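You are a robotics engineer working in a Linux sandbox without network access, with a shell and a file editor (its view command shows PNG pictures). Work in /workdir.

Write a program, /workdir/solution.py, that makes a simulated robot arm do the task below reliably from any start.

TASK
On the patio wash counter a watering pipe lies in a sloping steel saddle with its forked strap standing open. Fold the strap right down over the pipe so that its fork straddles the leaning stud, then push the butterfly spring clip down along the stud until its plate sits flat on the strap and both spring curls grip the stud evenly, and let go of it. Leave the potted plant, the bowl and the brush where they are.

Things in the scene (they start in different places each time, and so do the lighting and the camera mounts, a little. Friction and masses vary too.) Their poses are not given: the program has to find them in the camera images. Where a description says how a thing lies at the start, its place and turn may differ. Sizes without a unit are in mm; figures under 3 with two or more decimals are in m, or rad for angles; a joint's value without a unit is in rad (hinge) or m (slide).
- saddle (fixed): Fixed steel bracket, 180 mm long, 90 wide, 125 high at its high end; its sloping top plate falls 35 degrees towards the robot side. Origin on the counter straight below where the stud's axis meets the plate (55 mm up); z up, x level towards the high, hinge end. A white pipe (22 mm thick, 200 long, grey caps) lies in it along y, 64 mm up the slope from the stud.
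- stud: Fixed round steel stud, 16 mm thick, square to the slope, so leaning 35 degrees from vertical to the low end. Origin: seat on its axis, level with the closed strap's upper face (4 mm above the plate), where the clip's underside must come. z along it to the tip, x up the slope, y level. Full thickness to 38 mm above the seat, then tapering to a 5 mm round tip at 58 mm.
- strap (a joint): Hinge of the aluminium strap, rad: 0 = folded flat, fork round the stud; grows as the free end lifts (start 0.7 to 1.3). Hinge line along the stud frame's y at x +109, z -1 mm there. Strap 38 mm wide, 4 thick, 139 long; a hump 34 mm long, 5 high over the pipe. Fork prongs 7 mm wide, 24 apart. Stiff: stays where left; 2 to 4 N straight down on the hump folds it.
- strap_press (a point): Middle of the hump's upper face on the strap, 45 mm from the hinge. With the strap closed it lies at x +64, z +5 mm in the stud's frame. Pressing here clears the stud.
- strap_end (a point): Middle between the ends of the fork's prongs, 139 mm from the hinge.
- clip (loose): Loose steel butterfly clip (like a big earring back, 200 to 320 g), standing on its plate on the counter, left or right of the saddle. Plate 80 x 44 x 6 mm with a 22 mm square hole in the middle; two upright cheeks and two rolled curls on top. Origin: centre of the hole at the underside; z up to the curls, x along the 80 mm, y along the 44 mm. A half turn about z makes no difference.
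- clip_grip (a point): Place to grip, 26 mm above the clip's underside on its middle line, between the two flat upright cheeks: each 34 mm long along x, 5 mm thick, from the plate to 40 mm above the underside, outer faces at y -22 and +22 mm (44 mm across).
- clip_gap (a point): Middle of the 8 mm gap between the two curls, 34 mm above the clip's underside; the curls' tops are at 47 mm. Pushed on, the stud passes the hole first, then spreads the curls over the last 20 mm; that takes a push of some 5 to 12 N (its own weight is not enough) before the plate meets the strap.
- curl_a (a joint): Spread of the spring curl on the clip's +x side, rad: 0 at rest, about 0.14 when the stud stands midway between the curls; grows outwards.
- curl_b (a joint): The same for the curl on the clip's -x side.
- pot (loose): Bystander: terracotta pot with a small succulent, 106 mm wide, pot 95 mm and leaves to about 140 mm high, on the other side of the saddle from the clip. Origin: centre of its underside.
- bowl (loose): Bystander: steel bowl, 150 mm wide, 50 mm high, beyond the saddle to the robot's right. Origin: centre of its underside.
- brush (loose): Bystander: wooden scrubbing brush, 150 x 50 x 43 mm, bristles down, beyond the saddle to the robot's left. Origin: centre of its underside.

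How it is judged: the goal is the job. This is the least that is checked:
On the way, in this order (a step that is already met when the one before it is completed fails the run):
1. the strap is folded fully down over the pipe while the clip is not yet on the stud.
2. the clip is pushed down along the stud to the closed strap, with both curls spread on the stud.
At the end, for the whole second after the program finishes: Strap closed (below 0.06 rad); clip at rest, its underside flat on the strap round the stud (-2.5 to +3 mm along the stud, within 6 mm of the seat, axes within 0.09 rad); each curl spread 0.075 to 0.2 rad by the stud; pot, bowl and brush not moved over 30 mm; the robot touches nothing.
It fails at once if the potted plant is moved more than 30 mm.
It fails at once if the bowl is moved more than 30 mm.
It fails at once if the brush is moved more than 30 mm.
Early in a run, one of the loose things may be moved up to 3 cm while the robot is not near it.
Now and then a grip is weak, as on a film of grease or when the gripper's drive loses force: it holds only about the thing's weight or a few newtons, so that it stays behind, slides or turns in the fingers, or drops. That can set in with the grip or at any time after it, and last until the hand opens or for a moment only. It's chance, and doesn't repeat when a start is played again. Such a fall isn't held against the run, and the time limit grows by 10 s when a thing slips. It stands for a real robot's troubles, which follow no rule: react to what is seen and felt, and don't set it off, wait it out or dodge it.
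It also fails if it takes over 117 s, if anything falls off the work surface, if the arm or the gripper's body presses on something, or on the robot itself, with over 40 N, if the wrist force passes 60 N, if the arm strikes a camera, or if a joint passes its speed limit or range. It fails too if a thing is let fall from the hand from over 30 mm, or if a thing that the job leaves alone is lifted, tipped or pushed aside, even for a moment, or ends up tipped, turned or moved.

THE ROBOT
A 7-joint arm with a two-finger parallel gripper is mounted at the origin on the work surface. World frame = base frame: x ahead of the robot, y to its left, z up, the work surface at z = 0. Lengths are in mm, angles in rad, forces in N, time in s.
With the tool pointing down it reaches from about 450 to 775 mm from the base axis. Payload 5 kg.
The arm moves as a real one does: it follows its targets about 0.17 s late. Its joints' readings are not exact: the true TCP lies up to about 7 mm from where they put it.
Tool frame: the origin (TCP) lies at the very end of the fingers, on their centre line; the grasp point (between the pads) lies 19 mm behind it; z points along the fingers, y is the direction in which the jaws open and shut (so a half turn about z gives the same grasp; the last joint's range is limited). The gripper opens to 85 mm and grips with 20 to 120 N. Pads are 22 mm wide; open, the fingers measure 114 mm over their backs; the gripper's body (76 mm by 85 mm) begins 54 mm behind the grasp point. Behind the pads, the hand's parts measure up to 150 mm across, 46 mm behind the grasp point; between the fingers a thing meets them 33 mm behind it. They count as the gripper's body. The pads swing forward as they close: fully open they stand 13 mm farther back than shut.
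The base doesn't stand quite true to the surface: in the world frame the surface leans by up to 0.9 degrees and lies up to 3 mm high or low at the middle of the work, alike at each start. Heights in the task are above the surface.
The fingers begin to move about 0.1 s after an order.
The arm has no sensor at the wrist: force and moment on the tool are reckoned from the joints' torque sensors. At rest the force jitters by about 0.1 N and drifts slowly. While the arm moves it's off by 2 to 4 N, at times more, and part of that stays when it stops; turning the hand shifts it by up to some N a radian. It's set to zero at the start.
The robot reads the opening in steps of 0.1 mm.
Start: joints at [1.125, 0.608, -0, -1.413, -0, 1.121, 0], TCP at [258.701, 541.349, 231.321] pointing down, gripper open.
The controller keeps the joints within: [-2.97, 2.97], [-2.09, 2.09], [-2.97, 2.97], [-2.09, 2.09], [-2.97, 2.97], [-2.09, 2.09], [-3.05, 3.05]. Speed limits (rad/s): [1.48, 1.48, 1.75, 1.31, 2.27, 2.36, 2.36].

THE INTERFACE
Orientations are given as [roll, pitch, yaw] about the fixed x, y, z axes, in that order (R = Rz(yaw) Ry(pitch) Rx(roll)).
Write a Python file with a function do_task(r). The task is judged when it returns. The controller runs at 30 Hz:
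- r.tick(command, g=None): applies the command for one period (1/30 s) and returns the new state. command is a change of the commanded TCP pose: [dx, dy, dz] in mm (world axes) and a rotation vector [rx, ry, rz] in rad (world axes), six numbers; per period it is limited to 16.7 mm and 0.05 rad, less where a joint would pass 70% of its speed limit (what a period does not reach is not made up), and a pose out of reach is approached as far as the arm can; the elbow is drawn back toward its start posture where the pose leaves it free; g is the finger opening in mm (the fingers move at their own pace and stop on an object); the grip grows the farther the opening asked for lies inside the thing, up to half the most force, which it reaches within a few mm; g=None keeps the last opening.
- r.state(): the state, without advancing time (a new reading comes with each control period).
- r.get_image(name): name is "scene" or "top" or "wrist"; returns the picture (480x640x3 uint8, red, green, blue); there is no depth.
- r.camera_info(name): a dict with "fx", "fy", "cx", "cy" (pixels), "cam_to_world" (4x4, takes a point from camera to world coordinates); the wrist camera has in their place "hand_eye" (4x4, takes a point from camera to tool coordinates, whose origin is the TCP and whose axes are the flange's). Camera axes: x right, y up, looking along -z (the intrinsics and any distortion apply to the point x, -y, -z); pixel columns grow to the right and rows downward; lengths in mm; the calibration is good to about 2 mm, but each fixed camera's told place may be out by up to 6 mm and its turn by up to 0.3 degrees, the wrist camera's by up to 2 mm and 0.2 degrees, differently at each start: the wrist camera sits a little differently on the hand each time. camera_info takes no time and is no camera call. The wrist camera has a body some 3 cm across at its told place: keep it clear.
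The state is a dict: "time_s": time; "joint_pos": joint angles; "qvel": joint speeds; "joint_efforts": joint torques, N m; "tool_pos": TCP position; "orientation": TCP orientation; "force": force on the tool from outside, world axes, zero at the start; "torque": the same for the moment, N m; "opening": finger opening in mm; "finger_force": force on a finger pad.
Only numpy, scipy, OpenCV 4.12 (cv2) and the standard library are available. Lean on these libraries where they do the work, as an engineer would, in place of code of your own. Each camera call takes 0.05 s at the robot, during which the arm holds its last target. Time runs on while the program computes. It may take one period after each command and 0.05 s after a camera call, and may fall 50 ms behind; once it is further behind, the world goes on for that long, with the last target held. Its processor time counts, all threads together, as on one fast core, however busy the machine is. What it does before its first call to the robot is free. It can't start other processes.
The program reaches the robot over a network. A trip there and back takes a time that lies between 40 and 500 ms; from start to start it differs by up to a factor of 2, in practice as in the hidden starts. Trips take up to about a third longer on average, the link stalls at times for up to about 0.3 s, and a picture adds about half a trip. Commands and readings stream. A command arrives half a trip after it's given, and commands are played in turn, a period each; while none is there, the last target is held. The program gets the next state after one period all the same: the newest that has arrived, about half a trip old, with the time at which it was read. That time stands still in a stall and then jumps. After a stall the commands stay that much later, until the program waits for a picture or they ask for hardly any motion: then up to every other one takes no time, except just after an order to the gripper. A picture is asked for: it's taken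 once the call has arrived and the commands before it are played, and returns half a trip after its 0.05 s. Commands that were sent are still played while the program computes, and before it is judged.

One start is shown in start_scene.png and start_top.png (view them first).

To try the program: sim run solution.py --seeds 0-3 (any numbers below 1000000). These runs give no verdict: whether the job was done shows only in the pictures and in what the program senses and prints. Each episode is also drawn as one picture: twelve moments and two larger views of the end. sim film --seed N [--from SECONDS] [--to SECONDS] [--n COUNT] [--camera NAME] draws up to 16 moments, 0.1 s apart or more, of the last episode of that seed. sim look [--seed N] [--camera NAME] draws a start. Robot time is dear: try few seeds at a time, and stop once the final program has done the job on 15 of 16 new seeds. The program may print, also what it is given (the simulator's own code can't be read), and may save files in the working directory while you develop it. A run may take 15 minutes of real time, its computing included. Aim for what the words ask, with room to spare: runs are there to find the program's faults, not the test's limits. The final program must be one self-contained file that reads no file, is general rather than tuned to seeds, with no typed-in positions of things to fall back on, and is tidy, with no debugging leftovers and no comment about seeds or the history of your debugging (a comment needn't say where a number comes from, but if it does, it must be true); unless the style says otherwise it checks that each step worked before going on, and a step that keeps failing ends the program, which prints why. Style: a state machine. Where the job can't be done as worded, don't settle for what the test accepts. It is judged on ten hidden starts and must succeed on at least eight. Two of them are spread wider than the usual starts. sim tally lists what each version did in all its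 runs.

```bash
cd /workdir; ls -la; sim --help; sim run --help; sim film --help; sim look --help; nproc; python3 -V
```

View /workdir/start_scene.png

View /workdir/start_top.png

```text
total 820
drwxr-xr-x  3 agent agent   4096 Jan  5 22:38 .
drwxr-xr-x 23 root  root    4096 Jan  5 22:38 ..
drwxr-xr-x  2 agent agent   4096 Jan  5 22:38 pics
-rw-r--r--  1 agent agent 452370 Jan  1  1970 start_scene.png
-rw-r--r--  1 agent agent 370654 Jan  1  1970 start_top.png
usage: sim [-h] {run,look,film,tally} ...

positional arguments:
  {run,look,film,tally}

options:
  -h, --help            show this help message and exit
usage: sim run [-h] [--seeds SEEDS] [--film] program

positional arguments:
  program

options:
  -h, --help     show this help message and exit
  --seeds SEEDS
  --film
usage: sim film [-h] [--seed SEED] [--from START] [--to STOP] [--n N]
                [--camera CAMERA]

options:
  -h, --help       show this help message and exit
  --seed SEED
  --from START
  --to STOP
  --n N
  --camera CAMERA
usage: sim look [-h] [--seed SEED] [--camera CAMERA]

options:
  -h, --help       show this help message and exit
  --seed SEED
  --camera CAMERA
4
Python 3.13.15
```

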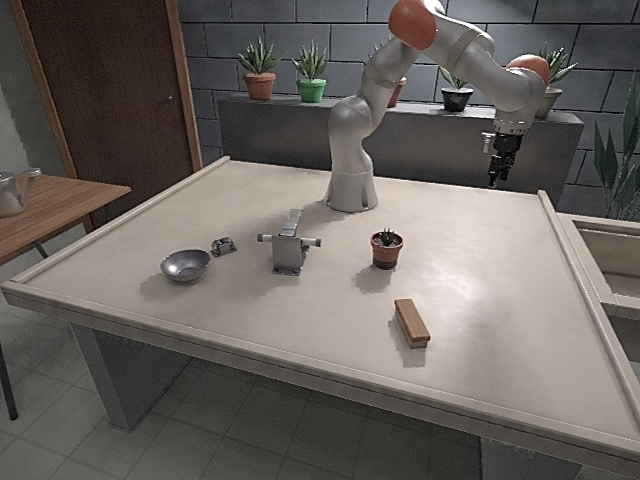

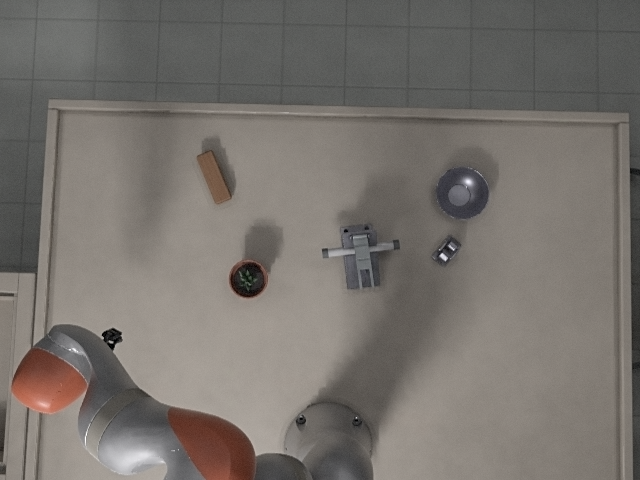

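```bash
cd /workdir; ls -la . pics; sim tally; for s in 1 2 3; do sim look --seed $s --camera top; done; sim look --seed 1 --camera wrist; python3 -c "import cv2,scipy,numpy;print(cv2.__version__,scipy.__version__,numpy.__version__)"; pip list 2>/dev/null
```

```text
.:
total 820
drwxr-xr-x  3 agent agent   4096 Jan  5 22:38 .
drwxr-xr-x 23 root  root    4096 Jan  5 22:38 ..
drwxr-xr-x  2 agent agent   4096 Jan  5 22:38 pics
-rw-r--r--  1 agent agent 452370 Jan  1  1970 start_scene.png
-rw-r--r--  1 agent agent 370654 Jan  1  1970 start_top.png

pics:
total 8
drwxr-xr-x 2 agent agent 4096 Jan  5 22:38 .
drwxr-xr-x 3 agent agent 4096 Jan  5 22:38 ..
no runs yet
picture: /workdir/pics/look_1.png
picture: /workdir/pics/look_2.png
picture: /workdir/pics/look_3.png
picture: /workdir/pics/look_4.png
4.12.0 1.16.1 2.3.5
```

```bash
cd /workdir; python3 -c "
import cv2,numpy as np
a=[cv2.imread(f'pics/look_{i}.png') for i in (1,2,3,4)]
print([x.shape for x in a])
cv2.imwrite('m.png',np.vstack([np.hstack(a[:2]),np.hstack(a[2:])]))"
```

View /workdir/m.png

```text
[(480, 640, 3), (480, 640, 3), (480, 640, 3), (480, 640, 3)]
```

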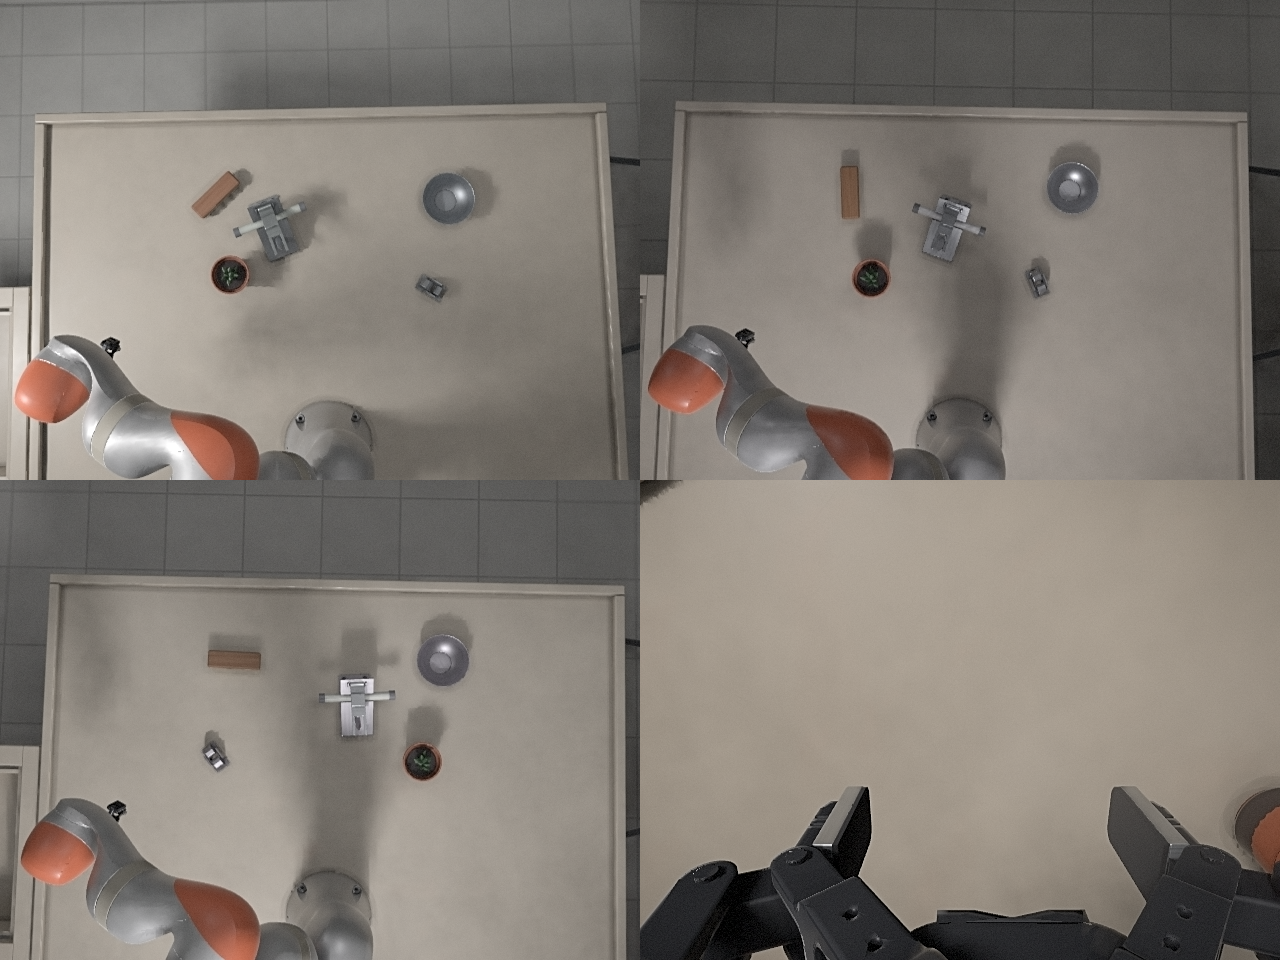

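```bash
cd /workdir; mkdir -p dev data; cat > dev/dump.py <<'E'
import numpy as np, pickle, time
def do_task(r):
    np.set_printoptions(precision=4,suppress=True)
    s=r.state(); print(s)
    d={'state':s}
    for n in ('scene','top','wrist'):
        print(n,r.camera_info(n)); d[n]=(r.camera_info(n),r.get_image(n)); print(r.state()['time_s'])
    pickle.dump(d,open('/workdir/data/dump0.pkl','wb'))
E
sim run dev/dump.py --seeds 0; ls data
```

```text
seed 0: ran (3.17 s)
  peaks (forces smoothed over 0.04 s; joint_speed as a share of its limit): {'wrist_N': 0.04, 'joint_speed': 0.0}
  printed:
    {'time_s': 0.0, 'joint_pos': array([ 1.125 ,  0.6078,  0.0001, -1.4132, -0.    ,  1.1205,  0.0001]), 'qvel': array([-0.0023, -0.0011, -0.0015, -0.0004,  0.0009,  0.0034,  0.0004]), 'joint_efforts': array([  0.1072, -57.9131,  -0.5042,  23.9412,  -0.6467,   0.0049,
             0.005 ]), 'tool_pos': array([258.7005, 541.3796, 231.3337]), 'orientation': array([-3.1416, -0.0001,  1.125 ]), 'force': array([0., 0., 0.]), 'torque': array([-0.0029, -0.0018, -0.0043]), 'finger_force': 0.0, 'opening': 85.43599999999999}
    scene {'fx': 382.23477523220134, 'fy': 382.23477523220134, 'cx': 317.8732533722231, 'cy': 230.39478940641544, 'cam_to_world': array([[  -0.3037,   -0.4652,    0.8315, 1534.8306],
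           [   0.9528,   -0.1496,    0.2643,  346.6688],
           [   0.0014,    0.8725,    0.4886,  707.7703],
           [   0.    ,    0.    ,    0.    ,    1.    ]])}
    0.4583
    top {'fx': 611.8559146120518, 'fy': 611.8559146120518, 'cx': 315.4318009755787, 'cy': 238.738910956878, 'cam_to_world': array([[  -0.0073,    0.9974,   -0.0717,  453.0516],
           [  -0.9999,   -0.0067,    0.0086,   33.4952],
           [   0.0081,    0.0717,    0.9974, 1733.6968],
           [   0.    ,    0.    ,    0.    ,    1.    ]])}
    1.0667
    wrist {'fx': 403.47507529213203, 'fy': 403.47507529213203, 'cx': 319.497089039484, 'cy': 235.62637215342326, 'hand_eye': array([[  -0.0007,    0.9585,    0.2851,   72.7507],
           [   1.    ,    0.0002,    0.0017,  -13.2348],
           [   0.0016,    0.2851,   -0.9585, -142.4189],
           [   0.    ,    0.    ,    0.    ,    1.    ]])}
    1.6583
1 run
dump0.pkl
```

```bash
cd /workdir; cat > dev/explore.py <<'E'
import numpy as np, pickle
from scipy.spatial.transform import Rotation as Ro
def T(R,p):
    M=np.eye(4);M[:3,:3]=R;M[:3,3]=p;return M
def pose(s): return T(Ro.from_euler('xyz',s['orientation']).as_matrix(),s['tool_pos'])
def back(info,u,v,z):
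    C=info['cam_to_world'];d=C[:3,:3]@[(u-info['cx'])/info['fx'],-(v-info['cy'])/info['fy'],-1]
    return C[:3,3]+d*(z-C[2,3])/d[2]
def down(yaw,tilt=0): return (Ro.from_euler('z',yaw)*Ro.from_euler('y',tilt)*Ro.from_euler('x',np.pi)).as_matrix()
def do_task(r):
    np.set_printoptions(precision=2,suppress=True)
    cmd=[pose(r.state())]; shots=[]
    def move(G,v=250,w=0.9,g=None):
        A=cmd[0];dp=G[:3,3]-A[:3,3];rv=Ro.from_matrix(G[:3,:3]@A[:3,:3].T).as_rotvec()
        n=int(max(np.linalg.norm(dp)/v,np.linalg.norm(rv)/w,0.3)*45)
        s=np.diff(0.5-0.5*np.cos(np.linspace(0,np.pi,n+1)))
        for k in s: r.tick(np.r_[dp*k,rv*k],g)
        cmd[0]=G
        for i in range(24): st=r.tick(np.zeros(6),g)
        im=r.get_image('wrist'); st=r.tick(np.zeros(6))
        print(round(st['time_s'],2),st['tool_pos']-G[:3,3],st['joint_pos'],st['force'])
        shots.append((im,pose(st),st))
    top=r.camera_info('top'); tim=r.get_image('top')
    a,b=back(top,322,254,85),back(top,399,244,85); c=back(top,446,250,25)
    yv=(a-b)/np.linalg.norm(a-b); yaw=np.arctan2(-yv[0],yv[1]); xv=np.array([np.cos(yaw),np.sin(yaw),0])
    o=(a+b)/2-55*xv;o[2]=0;print(a,b,c,o,yaw)
    Z=np.array([0,0,1.])
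    move(T(down(yaw),o+Z*260))
    move(T(down(yaw,-0.3),o+Z*240-20*xv))
    move(T(down(yaw+1.57,0.5),o+Z*200+30*xv+yv*70))
    move(T(down(yaw-1.57,0.8),o+Z*150+30*xv-yv*110))
    c[2]=0
    move(T(down(-0.6),c+Z*130))
    move(T(down(-0.6),c+Z*60))
    d=np.array([np.cos(-.6),np.sin(-.6),0])
    move(T(down(-0.6,0.61),c+Z*70+d*35))
    d=np.array([np.cos(-2.17),np.sin(-2.17),0])
    move(T(down(-2.17,0.7),c+Z*60+d*10))
    pickle.dump(dict(shots=shots,wrist=r.camera_info('wrist'),top=(top,tim)),open('/workdir/data/ex0.pkl','wb'))
E
sim run dev/explore.py --seeds 0; python3 -c "
import cv2,numpy as np,pickle
d=pickle.load(open('data/ex0.pkl','rb'))
a=[s[0][...,::-1] for s in d['shots']]
cv2.imwrite('m.png',np.vstack([np.hstack(a[:2]),np.hstack(a[2:4])]))
cv2.imwrite('m2.png',np.vstack([np.hstack(a[4:6]),np.hstack(a[6:8])]))"
```

View /workdir/m.png

View /workdir/m2.png

```text
seed 0: ran (33.04 s)
  peaks (forces smoothed over 0.04 s; joint_speed as a share of its limit): {'wrist_N': 2.14, 'joint_speed': 0.7}
  printed:
    [530.17   1.83  85.  ] [ 555.77 -206.53   85.  ] [ 541.77 -346.78   25.  ] [ 488.38 -109.06    0.  ] 0.12224573099303511
    6.09 [-0.02 -0.04 -0.01] [-0.04  0.37 -0.23 -1.71  0.1   1.07 -0.42] [ 4.57 -5.5  -0.7 ]
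    8.03 [1.15 0.19 1.06] [-0.14  0.21 -0.18 -2.01  0.25  0.68 -0.62] [ 6.9  -4.12  1.13]
    12.44 [1.17 0.18 1.07] [ 0.32  0.51 -0.12 -1.78 -0.56  0.98 -1.13] [-6.46 -1.08 -5.92]
    19.18 [1.13 0.14 1.06] [-0.7   1.06  0.09 -1.07  0.48  1.63  0.69] [  1.34 -13.29  -6.54]
    22.58 [1.15 0.17 1.04] [-0.59  0.83  0.04 -1.3  -0.04  1.03  0.05] [ 6.61 -9.26 -2.47]
    24.55 [1.16 0.16 1.05] [-0.58  0.93  0.03 -1.31 -0.02  0.91  0.05] [  5.35 -12.71  -1.61]
    26.92 [-7.83  6.4  -2.8 ] [-0.58  1.33  0.02 -0.54 -0.01  1.68  0.03] [  4.24 -11.37  -3.63]
    31.36 [-7.85  6.37 -2.79] [-0.9   1.    0.14 -1.32  0.45  0.99  1.08] [ -2.37 -15.2   -4.1 ]
seed 0 drawn, picture: /workdir/pics/film_2_0.png
1 run
```

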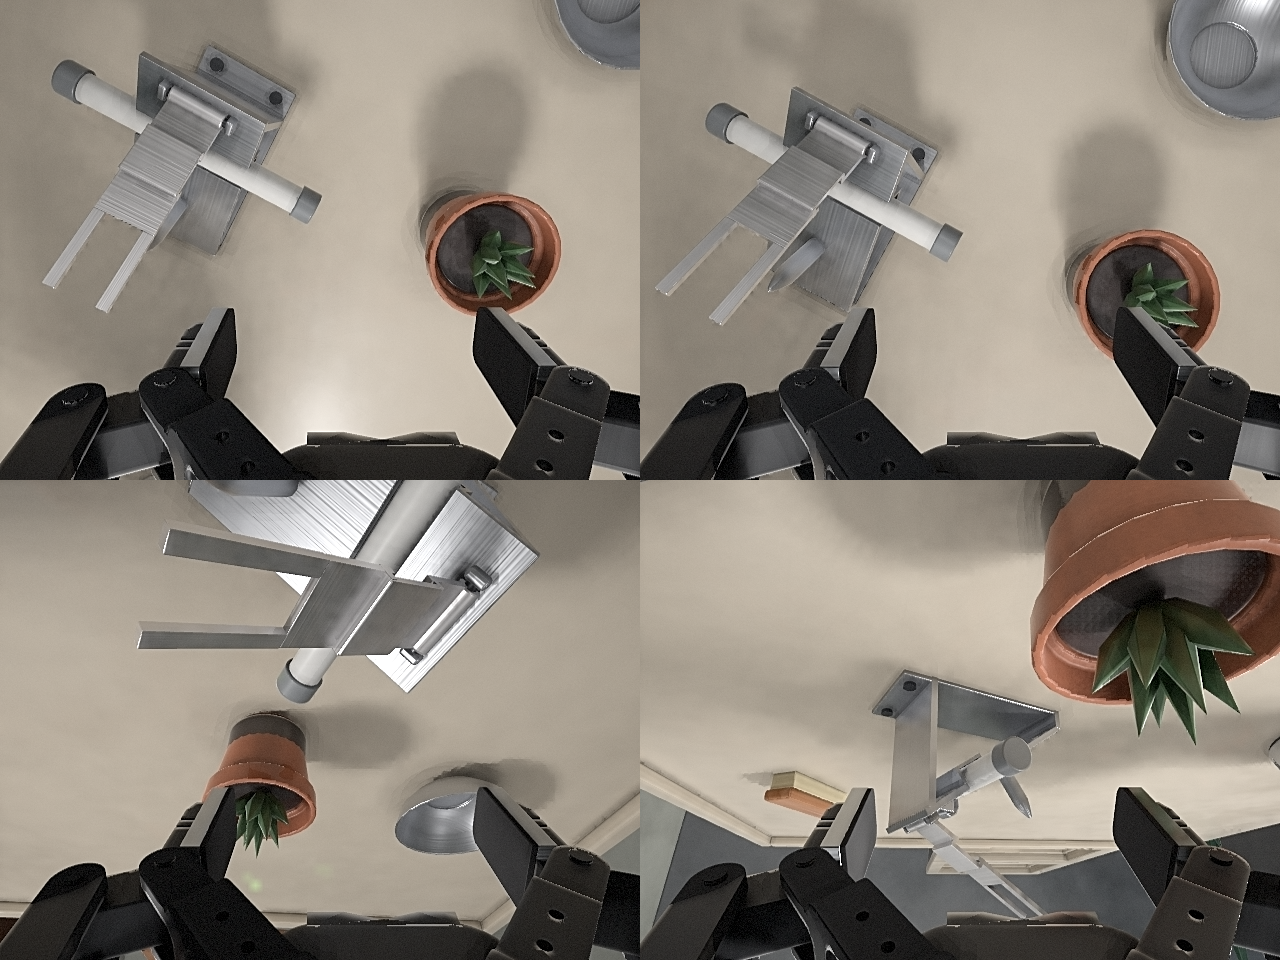

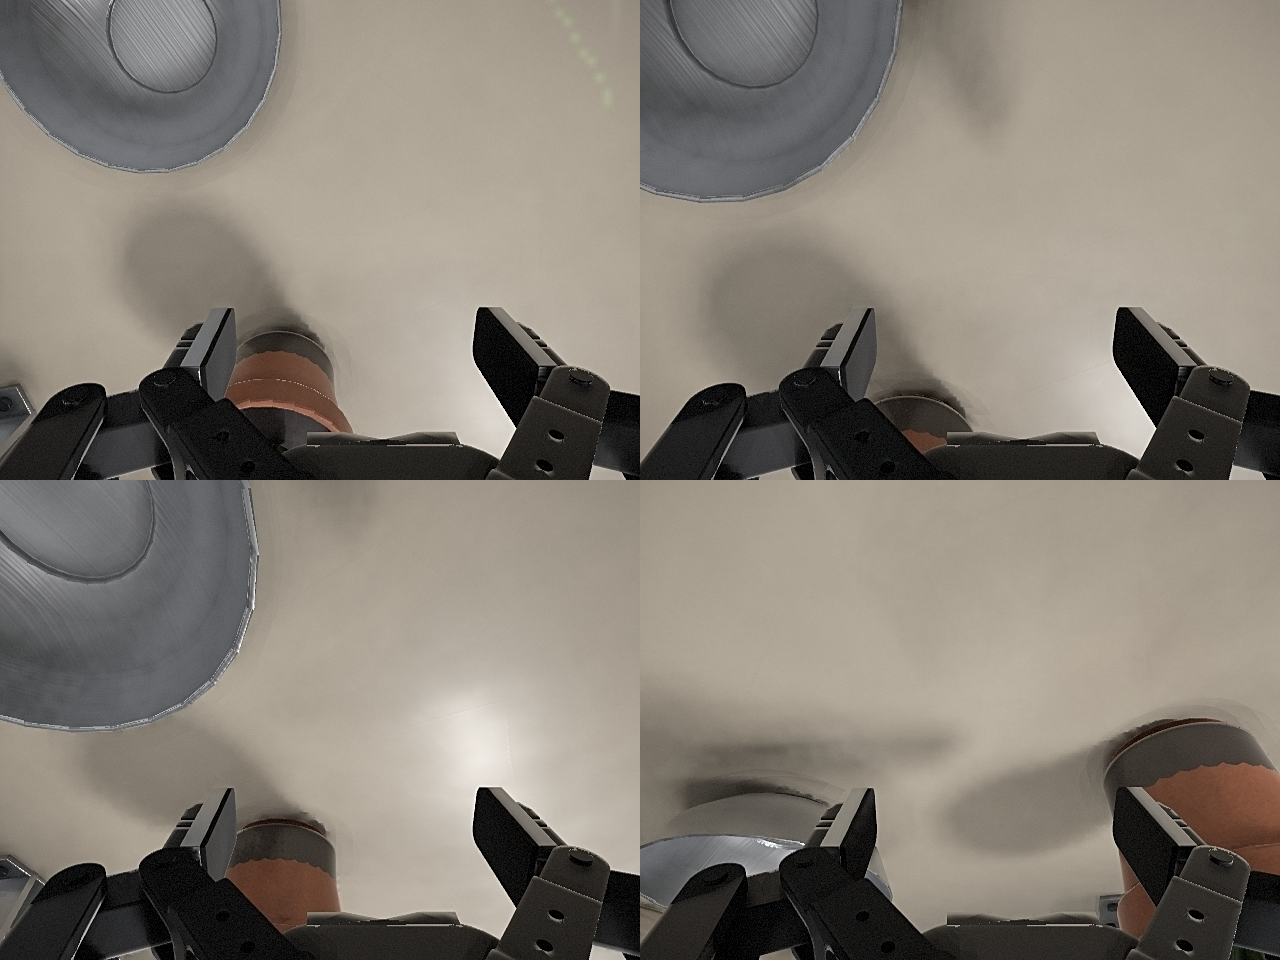

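```bash
cd /workdir; mkdir -p data/top; for s in $(seq 0 39); do p=$(sim look --seed $s --camera top | awk '{print $2}'); mv $p data/top/$s.png; done; python3 -c "
import cv2,numpy as np
a=[cv2.imread(f'data/top/{i}.png')[130:350,170:500] for i in range(20)]
cv2.imwrite('m.png',np.vstack([np.hstack(a[i:i+4]) for i in range(0,20,4)]))"
```

View /workdir/m.png

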